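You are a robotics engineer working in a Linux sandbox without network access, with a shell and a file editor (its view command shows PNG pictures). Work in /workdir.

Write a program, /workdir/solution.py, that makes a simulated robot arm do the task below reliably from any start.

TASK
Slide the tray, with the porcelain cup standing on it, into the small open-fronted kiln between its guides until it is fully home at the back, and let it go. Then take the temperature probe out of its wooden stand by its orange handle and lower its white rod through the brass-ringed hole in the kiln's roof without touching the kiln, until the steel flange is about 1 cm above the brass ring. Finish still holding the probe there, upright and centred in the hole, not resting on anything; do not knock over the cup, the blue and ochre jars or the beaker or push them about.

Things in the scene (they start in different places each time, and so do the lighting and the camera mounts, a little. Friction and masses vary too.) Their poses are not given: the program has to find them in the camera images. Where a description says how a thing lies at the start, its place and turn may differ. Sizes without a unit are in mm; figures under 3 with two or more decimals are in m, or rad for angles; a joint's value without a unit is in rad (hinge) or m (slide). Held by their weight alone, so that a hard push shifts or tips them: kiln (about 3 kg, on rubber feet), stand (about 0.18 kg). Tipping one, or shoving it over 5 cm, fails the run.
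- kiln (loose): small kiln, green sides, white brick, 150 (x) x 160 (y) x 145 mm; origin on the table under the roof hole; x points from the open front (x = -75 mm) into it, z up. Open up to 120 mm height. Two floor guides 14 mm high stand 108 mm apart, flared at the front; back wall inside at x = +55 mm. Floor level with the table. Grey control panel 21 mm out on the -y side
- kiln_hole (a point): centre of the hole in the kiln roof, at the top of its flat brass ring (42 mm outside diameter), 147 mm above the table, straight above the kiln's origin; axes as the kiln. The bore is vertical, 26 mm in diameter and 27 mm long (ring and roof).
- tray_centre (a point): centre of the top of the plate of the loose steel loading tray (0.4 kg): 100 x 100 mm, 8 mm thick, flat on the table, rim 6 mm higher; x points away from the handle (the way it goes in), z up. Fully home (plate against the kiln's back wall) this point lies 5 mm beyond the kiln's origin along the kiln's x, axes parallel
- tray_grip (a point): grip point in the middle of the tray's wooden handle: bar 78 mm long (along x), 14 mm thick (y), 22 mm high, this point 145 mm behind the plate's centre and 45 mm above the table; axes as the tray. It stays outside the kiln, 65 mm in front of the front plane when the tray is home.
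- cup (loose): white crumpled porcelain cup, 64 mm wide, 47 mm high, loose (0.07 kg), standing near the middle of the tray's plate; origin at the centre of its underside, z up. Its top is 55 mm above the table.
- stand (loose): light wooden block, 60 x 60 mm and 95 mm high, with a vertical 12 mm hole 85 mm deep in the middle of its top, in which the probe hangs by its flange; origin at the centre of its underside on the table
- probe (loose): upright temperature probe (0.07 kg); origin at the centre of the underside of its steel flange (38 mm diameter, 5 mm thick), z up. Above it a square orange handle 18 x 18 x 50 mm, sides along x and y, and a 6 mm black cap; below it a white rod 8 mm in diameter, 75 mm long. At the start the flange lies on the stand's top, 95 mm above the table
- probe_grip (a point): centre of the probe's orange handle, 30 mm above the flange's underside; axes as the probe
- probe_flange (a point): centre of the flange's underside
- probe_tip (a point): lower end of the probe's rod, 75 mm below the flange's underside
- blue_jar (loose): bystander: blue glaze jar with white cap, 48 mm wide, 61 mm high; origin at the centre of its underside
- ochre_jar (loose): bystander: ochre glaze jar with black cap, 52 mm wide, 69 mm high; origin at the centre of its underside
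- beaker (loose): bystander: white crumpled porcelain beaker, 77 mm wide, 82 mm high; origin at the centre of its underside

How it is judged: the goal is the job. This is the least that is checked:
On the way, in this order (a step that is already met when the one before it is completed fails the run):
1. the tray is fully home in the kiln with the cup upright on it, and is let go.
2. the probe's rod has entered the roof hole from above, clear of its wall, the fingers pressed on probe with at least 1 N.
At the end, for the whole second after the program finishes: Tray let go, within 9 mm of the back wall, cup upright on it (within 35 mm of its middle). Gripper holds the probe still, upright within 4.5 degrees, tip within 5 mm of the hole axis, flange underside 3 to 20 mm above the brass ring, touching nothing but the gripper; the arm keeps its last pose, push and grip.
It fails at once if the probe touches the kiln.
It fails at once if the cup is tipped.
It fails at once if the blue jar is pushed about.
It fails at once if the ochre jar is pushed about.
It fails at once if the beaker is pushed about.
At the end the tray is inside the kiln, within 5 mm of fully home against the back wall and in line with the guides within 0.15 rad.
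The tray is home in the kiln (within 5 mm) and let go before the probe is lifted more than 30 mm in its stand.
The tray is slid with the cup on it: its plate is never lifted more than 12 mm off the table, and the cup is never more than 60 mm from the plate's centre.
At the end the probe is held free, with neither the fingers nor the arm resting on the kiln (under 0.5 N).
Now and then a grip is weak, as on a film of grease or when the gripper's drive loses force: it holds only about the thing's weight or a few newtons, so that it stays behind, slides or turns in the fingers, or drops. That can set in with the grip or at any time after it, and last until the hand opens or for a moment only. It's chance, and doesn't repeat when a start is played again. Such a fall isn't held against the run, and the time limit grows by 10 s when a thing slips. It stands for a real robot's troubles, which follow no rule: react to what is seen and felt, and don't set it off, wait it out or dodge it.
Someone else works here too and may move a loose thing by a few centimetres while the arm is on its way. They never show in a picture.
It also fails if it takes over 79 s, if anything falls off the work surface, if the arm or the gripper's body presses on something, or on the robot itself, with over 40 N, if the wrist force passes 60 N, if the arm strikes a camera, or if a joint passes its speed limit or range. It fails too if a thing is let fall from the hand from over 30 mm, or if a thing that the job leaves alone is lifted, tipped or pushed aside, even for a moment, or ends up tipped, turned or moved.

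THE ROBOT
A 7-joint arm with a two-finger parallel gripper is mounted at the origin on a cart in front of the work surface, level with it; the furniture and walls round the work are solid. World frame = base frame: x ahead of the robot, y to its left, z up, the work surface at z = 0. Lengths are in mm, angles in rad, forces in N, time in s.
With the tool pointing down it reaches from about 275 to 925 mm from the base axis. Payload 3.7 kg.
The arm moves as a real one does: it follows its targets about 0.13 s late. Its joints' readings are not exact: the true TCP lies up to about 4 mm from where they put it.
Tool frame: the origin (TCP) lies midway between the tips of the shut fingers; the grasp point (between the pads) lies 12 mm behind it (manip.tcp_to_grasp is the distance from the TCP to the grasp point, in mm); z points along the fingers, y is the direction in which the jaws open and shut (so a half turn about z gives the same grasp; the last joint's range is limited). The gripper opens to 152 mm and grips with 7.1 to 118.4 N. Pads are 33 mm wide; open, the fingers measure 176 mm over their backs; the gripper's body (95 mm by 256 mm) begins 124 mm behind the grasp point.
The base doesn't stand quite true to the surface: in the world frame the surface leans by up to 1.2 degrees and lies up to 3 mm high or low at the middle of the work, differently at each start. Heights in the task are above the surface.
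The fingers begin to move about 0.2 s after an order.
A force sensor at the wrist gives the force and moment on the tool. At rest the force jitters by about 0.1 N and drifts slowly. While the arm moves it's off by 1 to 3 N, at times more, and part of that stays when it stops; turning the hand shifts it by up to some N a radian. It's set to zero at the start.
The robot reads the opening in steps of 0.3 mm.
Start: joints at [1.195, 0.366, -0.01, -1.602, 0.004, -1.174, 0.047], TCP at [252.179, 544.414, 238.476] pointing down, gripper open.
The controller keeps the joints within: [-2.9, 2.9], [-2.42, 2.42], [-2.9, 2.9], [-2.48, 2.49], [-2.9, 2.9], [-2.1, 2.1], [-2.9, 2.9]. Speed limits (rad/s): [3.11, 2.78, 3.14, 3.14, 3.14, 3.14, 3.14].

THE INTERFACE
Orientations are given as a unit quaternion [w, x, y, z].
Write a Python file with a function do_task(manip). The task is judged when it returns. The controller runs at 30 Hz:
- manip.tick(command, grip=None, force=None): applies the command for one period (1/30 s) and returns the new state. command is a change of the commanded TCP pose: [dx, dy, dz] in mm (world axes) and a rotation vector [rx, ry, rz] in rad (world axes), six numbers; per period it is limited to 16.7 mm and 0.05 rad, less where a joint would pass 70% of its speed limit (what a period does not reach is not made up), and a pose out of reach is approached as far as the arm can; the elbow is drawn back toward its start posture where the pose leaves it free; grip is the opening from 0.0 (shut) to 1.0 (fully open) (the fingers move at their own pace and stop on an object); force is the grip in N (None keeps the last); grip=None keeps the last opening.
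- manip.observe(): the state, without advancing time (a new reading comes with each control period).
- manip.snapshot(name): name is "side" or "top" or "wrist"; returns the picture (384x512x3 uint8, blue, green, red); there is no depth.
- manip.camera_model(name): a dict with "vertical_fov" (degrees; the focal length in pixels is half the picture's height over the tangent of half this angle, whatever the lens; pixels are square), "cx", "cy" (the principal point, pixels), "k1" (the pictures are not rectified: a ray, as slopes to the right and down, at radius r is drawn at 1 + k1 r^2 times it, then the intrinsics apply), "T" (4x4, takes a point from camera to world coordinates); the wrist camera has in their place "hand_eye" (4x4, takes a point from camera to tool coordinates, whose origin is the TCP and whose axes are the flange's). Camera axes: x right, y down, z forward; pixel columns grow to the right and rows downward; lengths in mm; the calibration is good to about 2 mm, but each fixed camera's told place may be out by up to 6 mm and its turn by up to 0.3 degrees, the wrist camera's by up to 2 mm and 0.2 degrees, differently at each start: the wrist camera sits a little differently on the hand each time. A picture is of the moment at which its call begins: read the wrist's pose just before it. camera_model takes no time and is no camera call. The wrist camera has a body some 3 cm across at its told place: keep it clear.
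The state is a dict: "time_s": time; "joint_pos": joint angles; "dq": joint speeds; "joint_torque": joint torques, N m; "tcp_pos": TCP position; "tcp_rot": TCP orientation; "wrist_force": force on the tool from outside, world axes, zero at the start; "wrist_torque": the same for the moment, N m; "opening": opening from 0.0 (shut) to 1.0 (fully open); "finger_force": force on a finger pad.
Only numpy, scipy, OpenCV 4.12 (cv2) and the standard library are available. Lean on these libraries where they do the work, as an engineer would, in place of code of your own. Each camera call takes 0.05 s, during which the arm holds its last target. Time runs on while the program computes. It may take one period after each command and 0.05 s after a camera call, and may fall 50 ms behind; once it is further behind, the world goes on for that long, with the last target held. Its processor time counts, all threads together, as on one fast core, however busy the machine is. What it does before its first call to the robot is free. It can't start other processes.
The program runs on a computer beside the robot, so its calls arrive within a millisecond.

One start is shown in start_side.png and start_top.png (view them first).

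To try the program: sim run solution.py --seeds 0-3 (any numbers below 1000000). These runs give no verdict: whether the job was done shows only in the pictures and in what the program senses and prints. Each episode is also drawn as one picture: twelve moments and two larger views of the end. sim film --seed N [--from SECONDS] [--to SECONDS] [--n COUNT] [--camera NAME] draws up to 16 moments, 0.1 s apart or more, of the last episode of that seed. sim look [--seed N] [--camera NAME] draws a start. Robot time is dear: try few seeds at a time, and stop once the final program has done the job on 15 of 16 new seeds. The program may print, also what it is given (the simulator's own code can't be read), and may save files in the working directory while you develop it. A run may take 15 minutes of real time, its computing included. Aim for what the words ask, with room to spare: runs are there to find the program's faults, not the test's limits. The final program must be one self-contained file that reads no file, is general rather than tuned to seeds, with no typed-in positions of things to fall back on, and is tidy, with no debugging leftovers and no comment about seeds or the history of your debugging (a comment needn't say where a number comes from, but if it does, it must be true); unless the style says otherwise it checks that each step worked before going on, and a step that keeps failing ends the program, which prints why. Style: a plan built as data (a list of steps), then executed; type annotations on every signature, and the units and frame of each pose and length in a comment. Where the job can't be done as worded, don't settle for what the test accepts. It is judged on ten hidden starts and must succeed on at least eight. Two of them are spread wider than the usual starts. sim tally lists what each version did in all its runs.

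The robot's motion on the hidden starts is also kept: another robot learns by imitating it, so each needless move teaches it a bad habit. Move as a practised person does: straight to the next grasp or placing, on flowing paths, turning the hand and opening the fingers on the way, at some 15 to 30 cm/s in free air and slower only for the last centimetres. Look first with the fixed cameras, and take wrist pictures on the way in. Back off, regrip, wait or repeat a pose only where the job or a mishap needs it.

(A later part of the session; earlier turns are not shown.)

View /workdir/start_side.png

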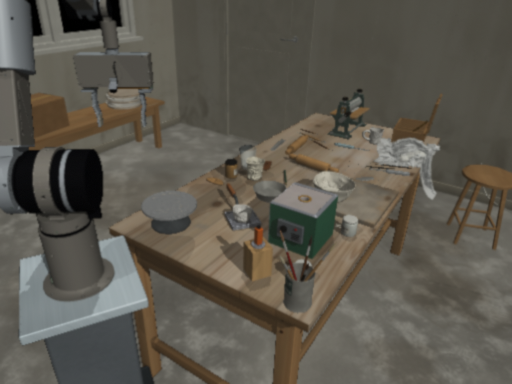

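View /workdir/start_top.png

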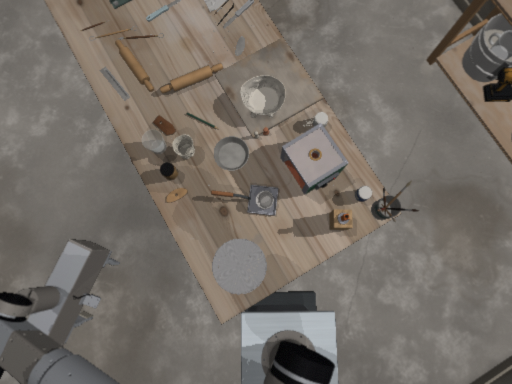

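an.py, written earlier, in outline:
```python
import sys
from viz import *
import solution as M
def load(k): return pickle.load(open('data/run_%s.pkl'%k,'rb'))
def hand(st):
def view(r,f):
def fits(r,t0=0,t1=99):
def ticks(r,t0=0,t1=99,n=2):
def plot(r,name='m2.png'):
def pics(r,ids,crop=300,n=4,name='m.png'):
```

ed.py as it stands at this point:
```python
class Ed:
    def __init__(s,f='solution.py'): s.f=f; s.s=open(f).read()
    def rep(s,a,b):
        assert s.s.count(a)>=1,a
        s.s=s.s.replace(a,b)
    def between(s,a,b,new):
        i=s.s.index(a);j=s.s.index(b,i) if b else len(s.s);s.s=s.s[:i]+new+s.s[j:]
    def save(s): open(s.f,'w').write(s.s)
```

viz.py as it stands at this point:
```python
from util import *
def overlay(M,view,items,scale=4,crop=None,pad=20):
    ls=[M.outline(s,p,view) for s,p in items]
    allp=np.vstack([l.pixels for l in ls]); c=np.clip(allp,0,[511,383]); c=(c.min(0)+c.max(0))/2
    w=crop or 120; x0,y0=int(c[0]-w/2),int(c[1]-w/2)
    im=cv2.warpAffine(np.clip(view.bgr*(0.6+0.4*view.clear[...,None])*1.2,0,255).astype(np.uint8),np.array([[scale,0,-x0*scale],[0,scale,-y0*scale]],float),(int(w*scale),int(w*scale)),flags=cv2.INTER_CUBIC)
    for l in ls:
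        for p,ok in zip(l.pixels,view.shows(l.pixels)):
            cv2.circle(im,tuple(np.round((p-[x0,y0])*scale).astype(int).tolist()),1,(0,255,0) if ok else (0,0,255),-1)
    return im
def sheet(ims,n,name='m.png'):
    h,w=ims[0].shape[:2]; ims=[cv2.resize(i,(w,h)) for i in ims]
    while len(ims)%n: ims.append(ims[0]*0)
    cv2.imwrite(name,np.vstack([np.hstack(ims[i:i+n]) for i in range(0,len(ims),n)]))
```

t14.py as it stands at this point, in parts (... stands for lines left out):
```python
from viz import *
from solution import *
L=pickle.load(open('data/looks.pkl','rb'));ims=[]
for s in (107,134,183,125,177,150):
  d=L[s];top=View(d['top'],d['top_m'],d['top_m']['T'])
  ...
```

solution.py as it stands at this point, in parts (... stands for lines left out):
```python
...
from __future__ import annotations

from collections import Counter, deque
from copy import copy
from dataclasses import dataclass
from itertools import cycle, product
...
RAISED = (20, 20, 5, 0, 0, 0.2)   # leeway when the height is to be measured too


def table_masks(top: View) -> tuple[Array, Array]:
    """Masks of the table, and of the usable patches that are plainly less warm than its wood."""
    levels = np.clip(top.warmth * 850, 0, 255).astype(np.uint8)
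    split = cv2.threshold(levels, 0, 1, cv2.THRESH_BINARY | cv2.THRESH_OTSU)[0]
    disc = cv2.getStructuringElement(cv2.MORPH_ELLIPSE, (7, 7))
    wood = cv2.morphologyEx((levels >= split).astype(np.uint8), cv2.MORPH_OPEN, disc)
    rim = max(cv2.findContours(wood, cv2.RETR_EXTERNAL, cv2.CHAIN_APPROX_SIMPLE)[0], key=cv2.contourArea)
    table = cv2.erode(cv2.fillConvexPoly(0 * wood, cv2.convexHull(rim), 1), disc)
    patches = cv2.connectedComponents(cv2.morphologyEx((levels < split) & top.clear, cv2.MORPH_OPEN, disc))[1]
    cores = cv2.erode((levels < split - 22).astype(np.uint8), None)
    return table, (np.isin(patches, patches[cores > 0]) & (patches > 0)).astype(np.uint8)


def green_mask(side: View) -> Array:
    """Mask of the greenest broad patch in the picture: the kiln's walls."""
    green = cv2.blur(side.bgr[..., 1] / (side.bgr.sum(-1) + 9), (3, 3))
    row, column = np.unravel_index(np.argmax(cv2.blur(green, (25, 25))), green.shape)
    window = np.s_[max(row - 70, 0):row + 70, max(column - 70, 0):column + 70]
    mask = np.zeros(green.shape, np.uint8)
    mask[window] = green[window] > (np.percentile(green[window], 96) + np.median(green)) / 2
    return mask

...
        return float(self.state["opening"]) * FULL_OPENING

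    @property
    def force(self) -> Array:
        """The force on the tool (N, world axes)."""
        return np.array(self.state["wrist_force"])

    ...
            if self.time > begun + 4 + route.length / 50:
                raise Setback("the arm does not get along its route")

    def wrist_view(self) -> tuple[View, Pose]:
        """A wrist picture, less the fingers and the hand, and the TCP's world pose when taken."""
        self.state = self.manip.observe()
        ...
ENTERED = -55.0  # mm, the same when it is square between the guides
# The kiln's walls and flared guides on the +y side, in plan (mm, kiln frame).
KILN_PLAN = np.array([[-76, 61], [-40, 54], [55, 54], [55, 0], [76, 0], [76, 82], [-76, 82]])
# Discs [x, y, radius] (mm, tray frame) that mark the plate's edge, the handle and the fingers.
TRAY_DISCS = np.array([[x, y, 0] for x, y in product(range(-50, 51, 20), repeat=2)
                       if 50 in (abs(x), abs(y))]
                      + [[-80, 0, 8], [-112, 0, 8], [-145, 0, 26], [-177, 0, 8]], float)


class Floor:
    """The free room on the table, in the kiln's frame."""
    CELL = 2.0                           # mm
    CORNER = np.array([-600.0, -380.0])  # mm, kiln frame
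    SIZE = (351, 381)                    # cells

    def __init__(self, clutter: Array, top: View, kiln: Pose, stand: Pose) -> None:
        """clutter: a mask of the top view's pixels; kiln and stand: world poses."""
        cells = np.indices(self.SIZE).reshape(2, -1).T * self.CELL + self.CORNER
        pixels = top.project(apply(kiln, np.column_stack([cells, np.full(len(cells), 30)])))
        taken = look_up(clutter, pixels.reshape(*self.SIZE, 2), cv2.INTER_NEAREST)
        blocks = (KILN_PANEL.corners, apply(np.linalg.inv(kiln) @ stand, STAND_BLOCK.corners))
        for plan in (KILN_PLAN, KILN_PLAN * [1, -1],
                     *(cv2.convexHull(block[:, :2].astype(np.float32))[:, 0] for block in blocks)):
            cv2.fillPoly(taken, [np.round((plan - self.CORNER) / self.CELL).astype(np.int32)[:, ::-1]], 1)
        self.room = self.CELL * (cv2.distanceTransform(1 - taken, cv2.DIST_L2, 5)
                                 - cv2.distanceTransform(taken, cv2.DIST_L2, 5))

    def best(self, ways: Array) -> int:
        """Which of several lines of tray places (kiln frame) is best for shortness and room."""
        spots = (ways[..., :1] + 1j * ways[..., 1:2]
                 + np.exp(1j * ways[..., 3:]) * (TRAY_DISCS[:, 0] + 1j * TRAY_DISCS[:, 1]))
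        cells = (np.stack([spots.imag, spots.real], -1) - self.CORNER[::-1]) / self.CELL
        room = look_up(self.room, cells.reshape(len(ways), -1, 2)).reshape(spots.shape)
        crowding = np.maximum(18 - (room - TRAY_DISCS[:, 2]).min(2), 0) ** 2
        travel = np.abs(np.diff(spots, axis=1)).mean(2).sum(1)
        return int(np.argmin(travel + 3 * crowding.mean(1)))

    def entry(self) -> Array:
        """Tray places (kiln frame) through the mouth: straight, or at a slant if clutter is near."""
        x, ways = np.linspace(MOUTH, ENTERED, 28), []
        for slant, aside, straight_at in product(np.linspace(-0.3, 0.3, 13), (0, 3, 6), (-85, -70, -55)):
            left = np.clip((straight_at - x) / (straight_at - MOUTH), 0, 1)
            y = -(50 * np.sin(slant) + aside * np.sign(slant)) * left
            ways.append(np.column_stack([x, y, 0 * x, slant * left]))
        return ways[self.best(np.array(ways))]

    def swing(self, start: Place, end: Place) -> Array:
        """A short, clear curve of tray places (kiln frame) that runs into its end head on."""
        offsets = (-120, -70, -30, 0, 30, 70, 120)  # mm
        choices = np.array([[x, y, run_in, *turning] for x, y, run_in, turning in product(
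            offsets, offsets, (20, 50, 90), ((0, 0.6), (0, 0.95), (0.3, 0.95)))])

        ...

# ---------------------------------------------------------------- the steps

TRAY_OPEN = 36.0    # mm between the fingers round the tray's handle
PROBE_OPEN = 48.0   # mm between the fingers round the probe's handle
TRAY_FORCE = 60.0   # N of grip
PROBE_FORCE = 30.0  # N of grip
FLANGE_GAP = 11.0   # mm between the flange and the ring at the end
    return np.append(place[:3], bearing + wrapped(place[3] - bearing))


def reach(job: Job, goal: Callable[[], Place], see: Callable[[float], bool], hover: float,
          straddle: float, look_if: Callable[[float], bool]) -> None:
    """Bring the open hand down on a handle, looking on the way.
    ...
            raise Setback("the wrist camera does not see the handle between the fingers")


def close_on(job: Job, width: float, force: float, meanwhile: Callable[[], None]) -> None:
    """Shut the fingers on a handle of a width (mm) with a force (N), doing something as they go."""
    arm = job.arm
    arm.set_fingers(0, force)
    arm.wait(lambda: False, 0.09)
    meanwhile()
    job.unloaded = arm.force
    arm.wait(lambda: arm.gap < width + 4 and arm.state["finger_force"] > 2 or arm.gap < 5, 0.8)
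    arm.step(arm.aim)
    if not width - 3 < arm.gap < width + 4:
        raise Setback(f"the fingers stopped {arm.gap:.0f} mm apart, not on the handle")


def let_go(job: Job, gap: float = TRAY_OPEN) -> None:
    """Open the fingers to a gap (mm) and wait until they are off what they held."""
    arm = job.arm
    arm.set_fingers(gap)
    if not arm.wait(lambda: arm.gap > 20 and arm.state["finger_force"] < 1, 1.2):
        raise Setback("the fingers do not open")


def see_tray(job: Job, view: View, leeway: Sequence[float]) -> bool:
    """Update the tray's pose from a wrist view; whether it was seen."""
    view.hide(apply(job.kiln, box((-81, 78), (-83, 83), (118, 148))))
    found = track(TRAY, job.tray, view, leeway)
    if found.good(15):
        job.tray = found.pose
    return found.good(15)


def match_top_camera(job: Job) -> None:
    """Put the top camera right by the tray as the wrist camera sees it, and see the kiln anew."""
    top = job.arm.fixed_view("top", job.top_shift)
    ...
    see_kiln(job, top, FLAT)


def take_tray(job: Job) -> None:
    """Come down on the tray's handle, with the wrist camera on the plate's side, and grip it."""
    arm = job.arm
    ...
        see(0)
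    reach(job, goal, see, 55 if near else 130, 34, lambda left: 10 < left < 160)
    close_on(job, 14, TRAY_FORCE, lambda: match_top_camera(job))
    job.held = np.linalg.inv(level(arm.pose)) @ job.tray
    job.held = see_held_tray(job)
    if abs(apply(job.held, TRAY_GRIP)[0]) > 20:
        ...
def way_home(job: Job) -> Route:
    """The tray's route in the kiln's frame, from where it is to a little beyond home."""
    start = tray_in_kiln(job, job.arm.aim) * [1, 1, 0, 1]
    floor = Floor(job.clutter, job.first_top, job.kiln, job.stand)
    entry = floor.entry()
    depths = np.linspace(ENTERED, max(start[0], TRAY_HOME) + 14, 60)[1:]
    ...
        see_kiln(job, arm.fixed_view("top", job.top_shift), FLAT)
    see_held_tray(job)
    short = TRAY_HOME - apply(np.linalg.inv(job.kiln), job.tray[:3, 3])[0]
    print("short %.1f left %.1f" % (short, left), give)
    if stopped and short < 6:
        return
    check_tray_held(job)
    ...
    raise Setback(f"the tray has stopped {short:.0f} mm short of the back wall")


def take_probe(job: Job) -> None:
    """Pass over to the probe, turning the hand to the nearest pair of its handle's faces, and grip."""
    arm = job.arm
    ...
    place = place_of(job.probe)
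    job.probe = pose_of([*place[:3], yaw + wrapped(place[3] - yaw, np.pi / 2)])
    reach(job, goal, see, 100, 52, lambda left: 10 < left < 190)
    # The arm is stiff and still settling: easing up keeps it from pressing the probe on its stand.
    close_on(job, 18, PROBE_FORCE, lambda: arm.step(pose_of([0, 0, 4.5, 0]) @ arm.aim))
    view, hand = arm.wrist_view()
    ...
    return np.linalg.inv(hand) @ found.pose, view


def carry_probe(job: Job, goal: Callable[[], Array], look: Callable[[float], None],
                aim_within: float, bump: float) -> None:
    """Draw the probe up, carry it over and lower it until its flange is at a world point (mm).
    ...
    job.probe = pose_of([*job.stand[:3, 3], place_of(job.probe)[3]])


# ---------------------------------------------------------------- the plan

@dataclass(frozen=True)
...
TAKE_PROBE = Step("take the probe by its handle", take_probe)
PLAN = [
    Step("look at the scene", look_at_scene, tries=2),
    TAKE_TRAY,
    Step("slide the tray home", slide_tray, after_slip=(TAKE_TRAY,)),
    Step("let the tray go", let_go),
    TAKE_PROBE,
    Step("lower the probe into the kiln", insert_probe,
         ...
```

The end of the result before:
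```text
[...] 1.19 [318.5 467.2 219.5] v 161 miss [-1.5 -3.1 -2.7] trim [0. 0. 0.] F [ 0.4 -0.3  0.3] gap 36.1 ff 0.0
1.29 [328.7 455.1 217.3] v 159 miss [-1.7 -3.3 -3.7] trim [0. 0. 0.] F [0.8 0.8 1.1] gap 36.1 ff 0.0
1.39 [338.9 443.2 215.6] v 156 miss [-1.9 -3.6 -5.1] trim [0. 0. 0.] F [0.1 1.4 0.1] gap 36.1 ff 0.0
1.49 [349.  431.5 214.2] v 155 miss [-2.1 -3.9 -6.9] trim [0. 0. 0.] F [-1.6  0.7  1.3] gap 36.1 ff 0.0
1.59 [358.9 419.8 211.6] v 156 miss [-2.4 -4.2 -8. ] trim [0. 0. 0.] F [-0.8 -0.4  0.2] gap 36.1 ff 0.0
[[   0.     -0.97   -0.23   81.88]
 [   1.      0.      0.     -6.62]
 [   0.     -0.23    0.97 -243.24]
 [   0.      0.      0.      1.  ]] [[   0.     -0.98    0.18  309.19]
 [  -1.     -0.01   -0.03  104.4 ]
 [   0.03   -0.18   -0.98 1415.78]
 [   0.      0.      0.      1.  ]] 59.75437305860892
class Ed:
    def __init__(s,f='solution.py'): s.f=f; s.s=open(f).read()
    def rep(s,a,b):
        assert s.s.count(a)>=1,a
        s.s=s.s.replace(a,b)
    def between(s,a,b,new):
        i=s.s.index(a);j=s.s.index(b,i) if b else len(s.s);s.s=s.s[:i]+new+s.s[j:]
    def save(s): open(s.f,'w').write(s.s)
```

```bash
cd /workdir && OMP_NUM_THREADS=1 python - <<'E'
from an import *
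for k in (320648,362143,336891,360242):
    r=load(k);o=[];last=None
    for s in r['ticks']:
        f=round(s['finger_force'])
        if f!=last:o.append('%.2f:%d(%.1f)'%(s['time_s'],f,s['opening']*152));last=f
    print(k,' '.join(o))
E
```

```text
320648 0.26:0(152.1) 4.12:60(13.6) 7.16:0(16.1) 7.99:60(13.6) 8.97:0(16.1) 11.78:40(17.7) 11.99:13(17.9) 12.03:5(17.9) 12.06:4(17.9) 12.09:0(20.4)
362143 0.26:0(152.1) 3.83:1(16.4) 3.86:60(13.6) 4.04:23(13.9) 4.08:17(13.9) 4.11:16(13.9) 5.12:60(13.6) 7.08:0(16.4) 9.91:40(17.7)
336891 0.25:0(152.1) 3.45:60(13.9) 7.50:0(16.4) 10.37:1(19.9) 10.40:40(17.7) 10.58:33(17.9) 10.62:30(17.9) 10.65:29(17.9)
360242 0.28:0(152.1) 3.58:60(13.6) 3.86:38(13.9) 3.89:31(13.9) 3.98:29(13.9) 4.44:60(13.6) 8.97:0(16.4) 11.88:1(19.9) 11.91:40(17.7)
```

```bash
cd /workdir && OMP_NUM_THREADS=1 python - <<'E'
from an import *
for k,a,b in ((320648,11.5,12.6),(362143,3.7,5.6),(336891,10.3,16),(360242,3.5,5.2)):
    r=load(k);print(k,r['say']);
    r2=dict(r,fits=[f for f in r['fits'] if f['shape'][0][:4] in('TRAY','PROB') and r['pics'][f['idx']]['name']=='wrist']);fits(r2,a,b);ticks(r,a,min(b,a+2),5)
E
```

```text
320648 ['  0.0 s  look at the scene: done', '  4.2 s  take the tray by its handle: done', '  6.8 s  slide the tray home: the tray is no longer seen in the fingers', '  8.0 s  take the tray by its handle: done', 'short 2.0 left 11.4 [ 0.   0.  -0.8  0. ]', '  8.7 s  slide the tray home: done', '  9.0 s  let the tray go: done', ' 11.8 s  take the probe by its handle: the probe is not seen in the fingers', ' 12.2 s  take the probe by its handle: the wrist camera does not see the handle between the fingers', ' 12.2 s  take the probe by its handle: the wrist camera does not see the handle between the fingers', ' 12.3 s  take the probe by its handle: the wrist camera does not see the handle between the fingers', ' 12.4 s  take the probe by its handle: the wrist camera does not see the handle between the fingers', "Giving up: 'take the probe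 by its handle' failed 5 times."]
33 11.81 wri CAP+HAN+FLA PROB [ 443.35 -158.65   89.26  -80.37] 27 1.00 hand [ 2.4  1.2 13.8] yaw -0.8 pitch 0.1
34 12.16 wri CAP+FLA+BLO PROB [ 443.53 -158.52   88.22   27.45] 41 0.77 hand [ 0.6  0.6 14.9] yaw -71.4 pitch -0.1
35 12.16 wri CAP+FLA+BLO PROB [ 442.93 -156.42   78.72   25.  ] 44 0.85 hand [-1.6  0.8 24.4] yaw -73.9 pitch -0.1
36 12.24 wri CAP+FLA+BLO PROB [ 443.58 -158.77   89.18   27.63] 42 0.82 hand [ 0.2  0.4 14. ] yaw -71.3 pitch -0.0
37 12.32 wri CAP+FLA+BLO PROB [ 443.6  -158.75   89.15   27.79] 41 0.77 hand [-0.1  0.4 14.1] yaw -71.2 pitch 0.0
38 12.32 wri CAP+FLA+BLO PROB [ 443.61 -158.8    89.35   27.86] 41 0.77 hand [-0.   0.4 13.9] yaw -71.1 pitch 0.0
39 12.41 wri CAP+FLA+BLO PROB [ 443.61 -158.76   89.17   27.58] 41 0.79 hand [-0.4  0.7 14.9] yaw -71.4 pitch 0.1
40 12.41 wri CAP+FLA+BLO PROB [ 443.15 -156.32   78.61   24.57] 44 0.83 hand [-2.9  0.8 25.5] yaw -74.5 pitch 0.1
11.64 [ 444.1 -156.1  103.3] v   3 miss [ 0.9 -2.1  1.6] trim [-1.4  1.1 -2.7] F [ 0.5 -0.5  0.2] gap 40.4 ff 0.0
11.81 [ 444.2 -156.1  103.1] v   1 miss [ 0.7 -2.2  1.9] trim [-1.   0.  -1.8] F [-0.8  0.1  5.5] gap 17.7 ff 40.0
12.03 [ 444.4 -156.2  103. ] v   1 miss [ 0.6 -2.1  2. ] trim [-0.7 -1.  -0.9] F [0.6 0.3 0.3] gap 17.9 ff 5.1
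12.24 [ 444.  -158.5  103.2] v   8 miss [ 0.8 -0.4  1.9] trim [-0.4 -1.6  0.1] F [ 0.7 -0.6  0.4] gap 44.9 ff 0.0
362143 ['  0.0 s  look at the scene: done', '  3.9 s  take the tray by its handle: done', 'short -4.4 left 5.7 [ 0.   0.  -1.8  0. ]', '  6.8 s  slide the tray home: done', '  7.1 s  let the tray go: done', '  9.9 s  take the probe by its handle: done', 'tip 0.3 mm off the axis, flange 11.5 mm above the ring, lean 0.1 deg', ' 13.3 s  lower the probe into the kiln: done', 'after hold: tip [-0.5  0.2] gap 10.9 lean 0.1']
3 3.89 wri HAN+PLA TRAY [516.15  70.57   1.6  -93.41] 83 0.97 hand [144.4   0.2  31.4] yaw -0.2 pitch 0.3
4 4.39 wri HAN+PLA TRAY [536.18  49.25   3.08 -84.6 ] 89 0.99 hand [143.4   0.9  30.9] yaw 0.1 pitch 0.1
5 4.83 wri HAN+PLA TRAY [569.08  -5.66   3.2  -68.8 ] 87 0.99 hand [141.9   0.9  30.7] yaw 0.1 pitch 0.0
6 5.26 wri HAN+PLA TRAY [592.24 -52.51   5.03 -67.21] 87 0.99 hand [139.8   0.6  31. ] yaw -0.2 pitch 0.1
3.83 [525.5 215.   32.8] v  20 miss [0.5 0.1 1.5] trim [0. 0. 0.] F [1.1 0.9 0.7] gap 16.4 ff 1.0
4.04 [525.5 214.9  33.4] v  12 miss [0.9 0.4 1.9] trim [0. 0. 0.] F [ 0.1  0.3 -1.9] gap 13.9 ff 22.9
4.26 [526.9 205.7  33.8] v  77 miss [0.5 0.4 0.7] trim [0. 0. 0.] F [ 1.2 -0.1 -2.7] gap 13.9 ff 15.7
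4.47 [520.1 180.8  33.7] v 142 miss [0.8 1.8 0.4] trim [0. 0. 0.] F [ 0.  -0.2 -1.8] gap 13.9 ff 15.7
4.69 [516.1 147.4  33.8] v 174 miss [ 0.4  2.2 -0.3] trim [0. 0. 0.] F [ 1.2 -1.4 -0.7] gap 13.9 ff 15.7
4.91 [521.9 113.6  33.6] v 165 miss [-0.6  2.1 -0.8] trim [0. 0. 0.] F [ 1.2 -0.3 -0.1] gap 13.9 ff 15.7
5.12 [529.6  88.8  33.8] v 118 miss [ 1.9  2.5 -0.5] trim [0. 0. 0.] F [ 0.9 -0.1 -3.5] gap 13.6 ff 59.9
5.34 [542.8  67.8  35.2] v 118 miss [-2.   1.4 -3.1] trim [0. 0. 0.] F [ 0.7 -1.  -4.7] gap 13.6 ff 59.9
5.56 [551.5  45.4  33. ] v 119 miss [-1.5  1.7 -1.5] trim [0. 0. 0.] F [0.9 1.3 3. ] gap 13.6 ff 60.0
336891 ['  0.0 s  look at the scene: done', '  3.5 s  take the tray by its handle: done', '  5.9 s  slide the tray home: the kiln has been moved', 'short -1.3 left 6.1 [ 0.   0.  -0.1  0. ]', '  7.2 s  slide the tray home: done', '  7.5 s  let the tray go: done', ' 10.4 s  take the probe by its handle: done', 'tip 0.4 mm off the axis, flange 11.4 mm above the ring, lean 0.0 deg', ' 13.9 s  lower the probe into the kiln: done', 'after hold: tip [-0.2  0.1] gap 11.0 lean 0.1']
27 10.43 wri CAP+HAN+FLA PROB [462.7  -43.26  96.8  -65.12] 83 0.92 hand [-0.9  1.7 16.9] yaw 0.3 pitch -0.7
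28 10.68 wri CAP+HAN+FLA PROB [456.91 -42.7   97.89 -65.15] 86 0.95 hand [-0.9  1.7 16.7] yaw 0.3 pitch -0.6
29 10.93 wri CAP+HAN+FLA PROB [459.21 -41.3  120.07 -65.05] 85 0.93 hand [-0.7  1.7 16.8] yaw 0.2 pitch -0.9
30 11.18 wri CAP+HAN+FLA PROB [460.37 -41.13 158.18 -65.  ] 84 0.92 hand [-0.6  1.7 16.8] yaw 0.3 pitch -1.0
31 11.43 wri CAP+HAN+FLA PROB [465.62 -41.56 218.81 -64.89] 84 0.92 hand [-0.7  1.7 16.7] yaw 0.2 pitch -0.9
32 11.68 wri CAP+HAN+FLA PROB [504.39 -47.78 266.59 -65.04] 84 0.92 hand [-0.7  1.7 16.6] yaw 0.2 pitch -0.8
33 11.93 wri CAP+HAN+FLA PROB [564.54 -58.23 272.28 -65.05] 85 0.93 hand [-0.6  1.7 16.5] yaw 0.2 pitch -0.9
34 12.18 wri CAP+HAN+FLA PROB [616.54 -64.86 271.99 -65.09] 85 0.93 hand [-0.7  1.7 16.6] yaw 0.2 pitch -0.8
35 12.43 wri CAP+HAN+FLA PROB [659.17 -70.84 272.64 -64.93] 86 0.95 hand [-0.7  1.7 16.5] yaw 0.2 pitch -0.7
36 12.68 wri CAP+HAN+FLA PROB [695.31 -75.99 270.95 -64.97] 82 0.90 hand [-0.7  1.7 16.5] yaw 0.3 pitch -0.7
37 12.93 wri CAP+HAN+FLA PROB [716.52 -79.84 241.12 -64.76] 84 0.92 hand [-0.7  1.7 16.8] yaw 0.0 pitch -0.6
38 13.18 wri CAP+HAN+FLA PROB [715.86 -80.66 206.7  -64.81] 85 0.93 hand [-0.6  1.7 16.6] yaw -0.0 pitch -0.8
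39 13.43 wri CAP+HAN+FLA PROB [714.92 -80.87 180.47 -64.93] 80 0.86 hand [-0.3  1.7 16.6] yaw -0.0 pitch -1.3
40 13.92 wri CAP+HAN+FLA PROB [714.48 -79.49 158.61 -64.94] 85 0.93 hand [-0.4  1.7 16.3] yaw -0.0 pitch -1.0
41 14.82 wri CAP+HAN+FLA PROB [714.26 -79.63 158.26 -64.89] 86 0.95 hand [-0.4  1.7 16.2] yaw -0.1 pitch -1.0
10.43 [464.6 -43.4 113.7] v   0 miss [-1.1  0.   1. ] trim [0. 0. 0.] F [ 0.5 -0.5  4.2] gap 17.7 ff 39.8
10.65 [460.7 -43.  113.9] v  43 miss [ 1.4 -0.2  1.4] trim [0. 0. 0.] F [ 0.4 -0.6 -2.4] gap 17.9 ff 29.4
10.87 [459.9 -41.7 129. ] v 110 miss [ 4.5 -1.6  0.8] trim [0. 0. 0.] F [ 0.1 -0.8 -0.6] gap 17.9 ff 29.2
11.08 [462.5 -41.2 157.3] v 142 miss [ 1.  -2.5 -2.7] trim [0. 0. 0.] F [-1.3  0.3 -1.4] gap 17.9 ff 29.2
11.30 [463.1 -41.2 202. ] v 227 miss [ 1.2 -2.3 -4.2] trim [0. 0. 0.] F [ 0.1 -0.5 -1.9] gap 17.9 ff 29.2
11.52 [477.  -43.  255.2] v 262 miss [-0.3 -2.3 -5.3] trim [0. 0. 0.] F [ 1.2 -2.3  1.6] gap 17.9 ff 29.2
11.68 [506.1 -48.  283.2] v 268 miss [-3.6 -1.7 -9.4] trim [0. 0. 0.] F [-3.6 -0.7 -0. ] gap 17.9 ff 29.2
11.90 [558.3 -57.1 288.8] v 242 miss [-5.6 -0.4 -7.7] trim [0. 0. 0.] F [-0.7 -0.8 -0.3] gap 17.9 ff 29.2
12.12 [605.  -63.3 288.2] v 191 miss [-4.1 -1.5 -6.7] trim [0. 0. 0.] F [-1.7  1.1 -2.3] gap 17.9 ff 29.2
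360242 ['  0.0 s  look at the scene: done', '  3.6 s  take the tray by its handle: done', 'short 128.4 left 113.1 [ 0.   0.  -5.7  0. ]', '  6.6 s  slide the tray home: the tray has stopped 128 mm short of the back wall', 'short 3.5 left 12.7 [ 0.   0.  -3.6  0. ]', '  8.7 s  slide the tray home: done', '  9.0 s  let the tray go: done', ' 11.9 s  take the probe by its handle: done', 'tip 0.4 mm off the axis, flange 11.7 mm above the ring, lean 0.0 deg', ' 15.3 s  lower the probe into the kiln: done', 'after hold: tip [-0.2 -0.1] gap 11.4 lean 0.1']
3 3.61 wri HAN+PLA TRAY [408.54 281.75   4.62 -76.27] 72 0.91 hand [143.9   2.   31.5] yaw -0.0 pitch 0.3
4 4.11 wri HAN+PLA TRAY [424.02 252.63   6.86 -75.9 ] 73 0.94 hand [143.3   2.   30.9] yaw -0.0 pitch 0.1
5 4.54 wri HAN+PLA TRAY [459.14 192.15   6.11 -73.44] 75 0.96 hand [143.2   2.   30.9] yaw -0.0 pitch 0.1
6 4.97 wri HAN+PLA TRAY [502.23 138.31   5.43 -68.15] 75 0.96 hand [143.1   2.   30.9] yaw -0.0 pitch 0.1
3.51 [376.6 422.7  36.3] v  17 miss [0.2 0.  1.2] trim [0. 0. 0.] F [0.7 0.5 0.3] gap 23.7 ff 0.0
3.73 [376.2 422.3  36.1] v  11 miss [0.6 0.9 2.2] trim [0. 0. 0.] F [ 0.4  0.4 -2.6] gap 13.6 ff 60.0
3.89 [378.7 418.4  37.1] v  63 miss [0.1 0.4 0.8] trim [0. 0. 0.] F [-0.2  2.5 -1. ] gap 13.9 ff 31.2
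4.11 [391.1 392.2  37.5] v 168 miss [-1.7  3.3 -0.4] trim [0. 0. 0.] F [ 0.9  0.9 -2. ] gap 13.9 ff 29.4
4.33 [406.1 360.6  37.3] v 158 miss [-2.6  4.3 -0.9] trim [0. 0. 0.] F [ 1.   1.5 -1. ] gap 13.9 ff 29.4
4.54 [420.4 330.1  36.8] v 155 miss [-2.5  4.2 -0.9] trim [0. 0. 0.] F [-0.   0.6 -0.5] gap 13.6 ff 60.0
4.76 [435.  300.4  36.4] v 153 miss [-2.4  4.2 -0.9] trim [0. 0. 0.] F [-0.1  1.  -1.9] gap 13.6 ff 60.0
4.97 [450.9 272.   36.1] v 150 miss [-2.4  4.1 -0.9] trim [0. 0. 0.] F [-0.5  0.4 -1.8] gap 13.6 ff 60.0
5.19 [468.1 244.9  35.1] v 148 miss [-1.4  4.7 -0.4] trim [0. 0. 0.] F [ 1.3  1.7 -0. ] gap 13.6 ff 60.0
```

```bash
cd /workdir && cp solution.py sol_prev.py && cat > e20.py <<'E'
from ed import *
e=Ed()
e.between('def table_masks','def green_mask','''def table_masks(top: View) -> tuple[Array, Array]:
    """Masks of the table, and of the usable patches that are less warm than its wood.

    A patch must be plainly so, or else round: pale streaks in the grain are neither.
    """
    light = top.bgr[..., 1]
    levels = np.clip(top.warmth * 850 * (light > 0.4 * light.mean()), 0, 255).astype(np.uint8)
    split = cv2.threshold(levels, 0, 1, cv2.THRESH_BINARY | cv2.THRESH_OTSU)[0]
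    disc = cv2.getStructuringElement(cv2.MORPH_ELLIPSE, (7, 7))
    wood = cv2.morphologyEx((levels >= split).astype(np.uint8), cv2.MORPH_OPEN, disc)
    rims = cv2.findContours(wood, cv2.RETR_EXTERNAL, cv2.CHAIN_APPROX_SIMPLE)[0]
    table = cv2.fillConvexPoly(0 * wood, cv2.convexHull(max(rims, key=cv2.contourArea)), 1)
    cool = cv2.morphologyEx((levels < split) & top.clear, cv2.MORPH_OPEN, disc)
    _, patches, stats, _ = cv2.connectedComponentsWithStats(cool)
    kept = (stats[:, 4] > 0.65 * stats[:, 2:4].max(1) ** 2) & (stats[:, 4] > 250)
    kept[patches[cv2.erode((levels < split - 22).astype(np.uint8), None) > 0]] = True
    return cv2.erode(table, disc, iterations=2), cool & kept[patches]


''')
e.between('# Discs [x, y, radius]','    def entry(','''# Discs [x, y, radius] (mm, tray frame) that mark the plate's edge, the handle and the fingers.
TRAY_DISCS = np.array([[x, y, 0] for x, y in product(range(-50, 51, 20), repeat=2)
                       if 50 in (abs(x), abs(y))]
                      + [[-80, 0, 8], [-112, 0, 8], [-145, 0, 26], [-177, 0, 8]], float)


def disc_centres(places: Array, discs: Array) -> Array:
    """Centres (mm, x + iy) of discs of the tray, for each of its places, in the places' frame."""
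    return (places[..., :1] + 1j * places[..., 1:2]
            + np.exp(1j * places[..., 3:]) * (discs[:, 0] + 1j * discs[:, 1]))


class Floor:
    """The free room on the table, in the kiln's frame."""
    CELL = 2.0                           # mm
    CORNER = np.array([-700.0, -380.0])  # mm, kiln frame
    SIZE = (401, 381)                    # cells
    AMPLE = 100.0                        # mm: more room than this makes no difference

    def __init__(self, clutter: Array, top: View, height: float, kiln: Pose, stand: Pose) -> None:
        """clutter: a mask of the top view, taken to lie at a height (mm); the poses: world."""
        cells = np.indices(self.SIZE).reshape(2, -1).T * self.CELL + self.CORNER
        pixels = top.project(apply(kiln, np.column_stack([cells, np.full(len(cells), height)])))
        taken = look_up(clutter, pixels.reshape(*self.SIZE, 2), cv2.INTER_NEAREST)
        blocks = (KILN_PANEL.corners, apply(np.linalg.inv(kiln) @ stand, STAND_BLOCK.corners))
        hulls = [cv2.convexHull(block[:, :2].astype(np.float32))[:, 0] for block in blocks]
        for plan in (KILN_PLAN, KILN_PLAN * [1, -1], *hulls):
            corners = np.round((plan - self.CORNER) / self.CELL).astype(np.int32)
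            cv2.fillPoly(taken, [corners[:, ::-1]], 1)
        room = self.CELL * (cv2.distanceTransform(1 - taken, cv2.DIST_L2, 5)
                            - cv2.distanceTransform(taken, cv2.DIST_L2, 5))
        self.lack = np.maximum(self.AMPLE - room, 0)  # mm

    def room(self, places: Array, discs: Array) -> Array:
        """The least room (mm) round discs of the tray at each of its places (kiln frame)."""
        spots = disc_centres(places, discs)
        cells = (np.stack([spots.imag, spots.real], -1) - self.CORNER[::-1]) / self.CELL
        lack = look_up(self.lack, cells.reshape(-1, len(discs), 2)).reshape(spots.shape)
        return (self.AMPLE - lack - discs[:, 2]).min(-1)

    def best(self, ways: Array) -> int:
        """Which of several lines of tray places (kiln frame) is best for shortness and room."""
        crowding = np.maximum(18 - self.room(ways, TRAY_DISCS), 0) ** 2
        travel = np.abs(np.diff(disc_centres(ways, TRAY_DISCS), axis=1)).mean(2).sum(1)
        return int(np.argmin(travel + 3 * crowding.mean(1)))

''')
e.rep("floor = Floor(job.clutter, job.first_top, job.kiln, job.stand)","floor = Floor(job.clutter, job.first_top, 30, job.kiln, job.stand)")
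# a way to run a route without looking
e.rep('''    def wrist_view(self)''','''    def shift(self, offset: Array, speed: float, bump: float = 14) -> None:
        """Move straight by an offset (mm, world axes) at a speed (mm/s); bump (N) as in follow."""
        start, route = self.aim, Route.through([np.zeros(4), np.append(offset, 0)], [speed, speed])
        for _ in self.follow(route, lambda place: pose_of(place) @ start, bump=bump):
            pass

    def wrist_view(self)''')
e.between('def reach(','def close_on','''def reach(job: Job, goal: Callable[[], Place], see: Callable[[], bool], hover: float,
          straddle: float, sight: float) -> None:
    """Bring the open hand down on a thing, looking at it over the last stretch (sight, mm).

    goal gives the TCP's place at the grasp and see updates it. The hand passes over at hover (mm
    above the goal) and is beside the thing for the last straddle (mm) of its way.
    """
    arm = job.arm
    seen = np.linalg.norm(arm.aim[:3, 3] - goal()[:3]) < hover and see()
    start, end = unwound(place_of(arm.aim)) - unwound(goal()), np.zeros(4)
    above = np.array([0, 0, hover, 0])
    along, across, _ = np.abs(start[:3] @ arm.aim[:3, :3])
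    if along < 40 and across < 10 and abs(start[3]) < 0.2:
        route = Route.through([start, end], [110, 110])
    elif start[2] >= hover:
        route = Route.through([start, above, end], [CRUISE, 220, 110], [hover - straddle])
    else:
        route = Route.through([start, start * [1, 1, 0, 1] + above, above, end],
                              [CRUISE, CRUISE, 220, 110],
                              [0.45 * (hover - start[2]), hover - straddle])
    for left, look in arm.follow(route, lambda place: pose_of(goal() + place) @ DOWN,
                                 lambda left: 10 < left < sight, 0.28, (straddle, 8)):
        if look:
            before, seen = goal(), see() or seen
            if left < straddle and np.linalg.norm((goal() - before)[:2]) > 10:
                raise Setback("it has been moved")
        if not seen and left < straddle + 15:
            arm.shift([0, 0, goal()[2] + hover + 20 - arm.aim[2, 3]], 150)
            raise Setback("the wrist camera does not see it where it should be")


''')
e.between('def close_on','def see_tray','''def close_on(job: Job, width: float, force: float, meanwhile: Callable[[], None]) -> None:
    """Shut the fingers on a thing of a width (mm) with a force (N), doing something as they go."""
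    arm = job.arm
    arm.set_fingers(0, force)
    arm.wait(0.09)
    meanwhile()
    job.unloaded = arm.force
    arm.wait(0.8, lambda: arm.gap < width + 4 and arm.grip > 2 or arm.gap < width - 8)
    arm.step(arm.aim)
    if not width - 3 < arm.gap < width + 4:
        raise Setback(f"the fingers stopped {arm.gap:.0f} mm apart, not {width:.0f} mm")


def let_go(job: Job, gap: float = TRAY_OPEN) -> None:
    """Set the fingers to a gap (mm) and wait until they are off what they held."""
    arm = job.arm
    arm.set_fingers(gap)
    if not arm.wait(1.2, lambda: arm.gap > gap - 16 and arm.grip < 1):
        raise Setback("the fingers do not open")


''')
e.between('    def wait(','    def halt(','''    def wait(self, patience: float, done: Callable[[], bool] = lambda: False) -> bool:
        """Hold the aim for a time (s), or until something is done; whether it is done."""
        end = self.time + patience
        while not done() and self.time < end:
            self.step(self.aim)
        return done()

''')
e.rep('''    @property
    def force(self)''','''    @property
    def grip(self) -> float:
        """The force on a finger pad (N)."""
        return float(self.state["finger_force"])

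    @property
    def force(self)''')
e.between('def see_tray','def match_top_camera','''def see_tray(job: Job, view: View, leeway: Sequence[float]) -> bool:
    """Update the tray's pose from a wrist view; whether it was seen."""
    view.hide(apply(job.kiln, box((-81, 78), (-83, 83), (118, 148))))
    found = track(TRAY, job.tray, view, leeway)
    if found.good(15):
        job.tray = found.pose
    return found.good(15)


''')
e.between('def take_tray','    job.held = np.linalg.inv(level','''def reach_tray(job: Job, point: Array, hover: float, straddle: float) -> None:
    """Bring the TCP to a point (mm, tray frame), the jaws across the tray; the rest as in reach."""
    def goal() -> Place:
        return np.append(apply(job.tray, point), place_of(job.tray)[3])

    def see() -> bool:
        return see_tray(job, job.arm.wrist_view()[0], FLAT if job.top_shift.any() else RAISED)

    reach(job, goal, see, hover, straddle, 160)


def free_handle(job: Job) -> None:
    """If clutter leaves the fingers no room at the handle, slide the tray aside by its plate."""
    arm, floor = job.arm, Floor(job.clutter, job.first_top, 75, job.kiln, job.stand)

    def room(discs: Array, aside: float = 0) -> float:
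        """Room (mm) round discs of the tray, were it so far (mm) along its own y axis."""
        tray = np.linalg.inv(job.kiln) @ job.tray @ pose_of([0, aside, 0, 0])
        return float(floor.room(place_of(tray), discs))

    def at_plate(x: float) -> Array:
        """The open fingers as discs at x (mm, tray frame) beside the plate."""
        return box((x - 10, x + 10), (-70, 70), (20,))

    at_handle = box((-158, -145, -132), (0,), (40,))
    if room(at_handle) >= 0:
        return
    x = max((0, 25, -25), key=lambda x: min(room(at_plate(x)), 25))
    aside = max((-30, 30, -50, 50), key=lambda y: min(room(at_handle, y), room(TRAY_DISCS, y), 15))
    if room(at_plate(x)) < 0 or room(at_handle, aside) < 0:
        raise Setback("there is no room for the fingers at the tray's handle or its plate")
    let_go(job, PLATE_OPEN)
    reach_tray(job, np.array([x, 0, 7.5]), 130, 70)
    close_on(job, 100, PLATE_FORCE, lambda: match_top_camera(job))
    arm.shift(job.tray[:3, 1] * aside, 90, 30)
    let_go(job, PLATE_OPEN)
    arm.shift([0, 0, 70], 200)
    job.tray = job.tray @ pose_of([0, aside, 0, 0])
    if not see_tray(job, arm.wrist_view()[0], FLAT) or room(at_handle) < 0:
        raise Setback("the handle is still crowded")


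def take_tray(job: Job) -> None:
    """Come down on the tray's handle, with the wrist camera on the plate's side, and grip it."""
    arm = job.arm
    let_go(job)
    low = arm.aim[2, 3] < 120
    if low:
        see_kiln(job, arm.fixed_view("top", job.top_shift), FLAT)
    reach_tray(job, TRAY_GRIP + [0, 0, 3 - arm.manip.tcp_to_grasp], 55 if low else 130, 34)
    close_on(job, 14, TRAY_FORCE, lambda: match_top_camera(job))
''')
e.rep('''TRAY_OPEN = 36.0    # mm between the fingers round the tray's handle
''','''PLATE_OPEN = 124.0  # mm between the fingers round the tray's plate
TRAY_OPEN = 36.0    # mm between the fingers round the tray's handle
''')
e.rep('''TRAY_FORCE = 60.0''','''PLATE_FORCE = 10.0  # N of grip
TRAY_FORCE = 60.0''')
e.rep('''    print("short %.1f left %.1f" % (short, left), give)
''','')
e.between('def take_probe','    # The arm is stiff','''def see_resting_probe(job: Job) -> bool:
    """Update the probe's pose in its stand, or on the kiln if it fell there; whether it was seen."""
    view, seat, leeway = job.arm.wrist_view()[0], job.probe, 8
    if job.probe[2, 3] < job.stand[2, 3] + 30:
        stand = track(STAND, job.stand, view, RAISED)
        if not stand.good(60):
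            return False
        turn = place_of(job.probe)[3] - place_of(job.stand)[3]
        job.stand, seat, leeway = stand.pose, stand.pose @ pose_of([0, 0, 0, turn]), 2
    fits = [fit(PROBE, seat @ pose_of([0, 0, 0, turn]), [view], (leeway, leeway, 0, 0, 0, 0.3),
                (leeway + 1, 2)) for turn in (0, -0.5, 0.5)]
    probe = max(fits, key=lambda each: round(each.share, 1))
    job.probe = probe.pose if probe.good(40) else seat
    return probe.good(40)


def take_probe(job: Job) -> None:
    """Pass over to the probe, turning the hand to the nearest pair of its handle's faces; grip."""
    arm = job.arm
    grip = PROBE_GRIP - 4 - arm.manip.tcp_to_grasp  # mm, z of the TCP in the probe's frame
    yaw, place = place_of(arm.aim)[3] + 0.2, place_of(job.probe)
    job.probe = pose_of([*place[:3], yaw + wrapped(place[3] - yaw, np.pi / 2)])

    def see() -> bool:
        arm.set_fingers(PROBE_OPEN)
        return see_resting_probe(job)

    let_go(job)
    reach(job, lambda: place_of(job.probe) + [0, 0, grip, 0], see, 100, 52, 190)
''')
e.between('def carry_probe','# ---------------------------------------------------------------- the plan','''def carry_probe(job: Job, goal: Callable[[], Array], aim_within: float,
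                bump: float) -> Iterator[bool]:
    """Draw the probe up, carry it over and lower it; after each period, yield whether to look.

    goal gives the world point (mm) for the flange. The rod only goes down into the hole while the
    hand is in line within aim_within (mm); a force of bump (N) is a setback.
    """
    arm = job.arm
    start = place_of(arm.aim @ job.held)
    end = np.append(goal(), start[3])
    span = float(np.linalg.norm((end - start)[:2]))
    if span < 12:
        over = np.array([*end[:2], max(start[2], end[2]), end[3]])
        route = Route.through([start, over, end], [80, 80, 70], [3])
    else:
        clear = job.kiln[2, 3] + HOLE_HEIGHT + ROD_LENGTH + 42  # mm, the flange's height on the way
        up, over = (np.array([*place[:2], clear, place[3]]) for place in (start, end))
        route = Route.through([start, up, over, end], [50, CRUISE, 140, 70],
                              [max(clear - start[2] - ROD_LENGTH - 15, 20), 32])

    def aim_for(place: Place) -> Pose:
        # News of the goal bends the route's far end, not the way out of the first hole.
        share = max(1 - np.linalg.norm((place - end)[:2]) / max(span, 50), 0)
        return pose_of(place + share * np.append(goal() - end[:3], 0)) @ np.linalg.inv(job.held)

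    for _, look in arm.follow(route, aim_for, lambda left: 5 < left < route.length - 8, 0.25,
                              (ROD_LENGTH + 2, aim_within), bump):
        if arm.gap < 7:
            raise Slip("the probe has dropped from the fingers")
        yield look


def insert_probe(job: Job) -> None:
    """Carry the probe to the roof hole, lower it through the ring and check how it hangs there."""
    arm, gripped = job.arm, job.held

    def goal() -> Array:
        return apply(job.kiln, [0, 0, HOLE_HEIGHT + FLANGE_GAP])

    def watch(look: bool) -> None:
        if arm.grip < PROBE_FORCE / 2:
            raise Slip(f"the grip has fallen to {arm.grip:.0f} N")
        if look:
            job.held, view = see_held_probe(job)
            slip = change_between(gripped, job.held)
            if np.linalg.norm(slip[:3]) > 6 or np.linalg.norm(slip[3:5]) > 0.09:
                raise Slip("the probe slips in the fingers")
            if np.linalg.norm((arm.pose[:3, 3] - goal())[:2]) < 160:
                see_kiln(job, view, RAISED)

    for look in carry_probe(job, goal, 4.5, 14):
        watch(look)
    arm.wait(0.2)
    watch(True)
    probe = np.linalg.inv(job.kiln) @ job.probe
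    off_axis = np.linalg.norm(apply(probe, [0, 0, -ROD_LENGTH])[:2])
    gap, lean = probe[2, 3] - HOLE_HEIGHT, np.degrees(np.arccos(min(probe[2, 2], 1)))
    report = (f"tip {off_axis:.1f} mm off the axis, flange {gap:.1f} mm above the ring, "
              f"lean {lean:.1f} degrees")
    if off_axis > 3 or abs(gap - FLANGE_GAP) > 3.5 or lean > 2.5:
        raise Setback(report)
    print(f"{arm.time:5.1f} s  {report}")


def put_probe_back(job: Job) -> None:
    """Hang a slipping probe in its stand again, or note where it fell, to grip it anew."""
    arm = job.arm

    def watch() -> None:
        job.held, view = see_held_probe(job)
        if np.linalg.norm((job.probe - job.stand)[:2, 3]) < 100:
            found = track((STAND_BLOCK,), job.stand, view, FLAT)
            job.stand = found.pose if found.good(15) else job.stand

    with suppress(Slip):
        job.held = see_held_probe(job)[0]
        if np.linalg.norm((job.probe - job.stand)[:3, 3]) > 6:
            for look in carry_probe(job, lambda: apply(job.stand, [0, 0, 2]), 2, 10):
                if look:
                    watch()
    last, ring = place_of(arm.pose @ job.held), apply(job.kiln, [0, 0, HOLE_HEIGHT])
    in_kiln = np.linalg.norm(last[:2] - ring[:2]) < 13
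    job.probe = pose_of([*(ring if in_kiln else job.stand[:3, 3]), last[3]])


''')
e.rep("from copy import copy","from contextlib import suppress\nfrom copy import copy")
e.rep('''    TAKE_TRAY,
    Step("slide the tray home", slide_tray, after_slip=(TAKE_TRAY,)),''','''    Step("make sure of room at the tray's handle", free_handle, tries=3),
    TAKE_TRAY,
    Step("slide the tray home", slide_tray, after_slip=(TAKE_TRAY,), tries=7),''')
e.save()
E
python e20.py && cat > t16.py <<'E'
from viz import *
from solution import *
import time
L=pickle.load(open('data/looks.pkl','rb'));L.update({i:d for i,d in enumerate(starts())});rows=[];ims={}
class Man:
  def __init__(s,d):s.d=d
  def observe(s):return dict(time_s=0,tcp_rot=[0,1,0,0],tcp_pos=[0,0,0])
  def snapshot(s,n):return s.d[n]
  def camera_model(s,n):return s.d[n+'_m']
for s,d in L.items():
  j=Job(Man(d))
  try: look_at_scene(j)
  except Setback as e: print(s,e);continue
  top=View(d['top'],d['top_m'],np.array(d['top_m']['T']));sh=fit(TRAY,j.tray,[top],FLAT,(2,)).share
  t0=time.time();fl=Floor(j.clutter,j.first_top,75,j.kiln,j.stand);dt=time.time()-t0;T=np.linalg.inv(j.kiln)@j.tray
  room=lambda D,y=0:float(fl.room(place_of(T@pose_of([0,y,0,0])),D));H=box((-158, -145, -132), (0,), (40,))
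  f2=Floor(j.clutter,j.first_top,30,j.kiln,j.stand);en=f2.entry();P=f2.swing(place_of(T),en[0]);r=f2.room(P,TRAY_DISCS)
  rows.append([s,room(H),*[room(box((x-10,x+10),(-70,70),(20,))) for x in(0,25,-25)],*[min(room(H,y),room(TRAY_DISCS,y)) for y in(-30,30,-50,50)],sh*100,dt*1000,en[0,3]*100,r[0],r.min()])
  im=d['top'].copy();im[j.clutter>0]=im[j.clutter>0]*[1,.6,1];im=cv2.resize(im,None,fx=2,fy=2,interpolation=cv2.INTER_CUBIC)[180:640,250:850].copy();cv2.putText(im,str(s),(5,20),0,.7,(0,255,255),2);ims[s]=im
  for q in P[::24]: cv2.polylines(im,[(top.project(apply(j.kiln@pose_of(q),[[-50,0,8],[-50,50,8],[50,50,8],[50,-50,8],[-50,-50,8],[-50,0,8],[-184,0,45]]))*2-[250,180]).astype(np.int32)],False,(0,255,0))
A=np.array(rows);A=A[np.argsort(A[:,1])];print(A[:12].round(0));print(np.percentile(A,[0,3,50,100],axis=0).round(0));print(A[A[:,11]!=0][:,[0,11]].T);sheet([ims[int(i)] for i in A[:9,0]],3)
E
OMP_NUM_THREADS=1 python t16.py
```

View /workdir/m.png

```text
207 the kiln is not recognised in the fixed cameras' pictures
[[107. -28.  33.  57.   9. -58.   1. -77.  21.  96.  51.   0. -16. -16.]
 [134. -16.  10.  33. -13. -47.  14. -65.  33.  97.  50.   0.  -3.  -3.]
 [  4.  -9.  57.  74.  33.  21. -37.  41. -58.  98.  50.   0.  13.  13.]
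 [125.  -4.   8.  31. -13. -33.  27. -53.  47.  96.  55.   0.   9.   9.]
 [177.  -2.  30.  21.   8. -31.  23. -52.  13.  96.  46.   0.  10.  10.]
 [128.  -0.  54.  60.  30.  29. -30.  49. -50.  94.  52.   0.  25.  15.]
 [179.   1.  22.  -0.   3. -29.   3. -49.  -8.  91.  51.   0.  11.  11.]
 [  7.   9.  27.  32.   3.  37. -20.  48. -39. 100.  50.  15.  31.  11.]
 [184.  10.  25.  28.   4. -19.  39. -40.  20.  96.  55.   0.  23.  15.]
 [105.  11.  -8.  15. -24. -17.  26. -36.  16.  72.  49.   0.  13.  13.]
 [208.  11.  11.  34.  -7. -18.  42. -38.  60.  95.  47.   0.  18.  15.]
 [119.  13.  -9.  10. -26.  30. -21.  45. -38.  94.  53.   0.  21.  15.]]
[[  0. -28. -26. -26. -26. -58. -37. -77. -58.  65.  41. -10. -16. -16.]
 [  4.  -2. -24. -22. -24. -29. -13. -50. -33.  77.  43.   0.  11.   9.]
 [153.  60.  15.  15.  10.  21.  37.   3.  24.  96.  51.   0.  37.  15.]
 [219.  60.  68.  74.  57.  60.  60.  60.  60. 100.  69.  30.  74.  15.]]
[[  7. 109. 145.  11. 169. 122. 199. 172. 158. 154. 139. 100. 114. 141. 175. 167. 126.]
 [ 15.  15.  10.  15.   5.  15.  30.  30.   5.   5.  30.  10.  10.  15.   5.   5. -10.]]
```

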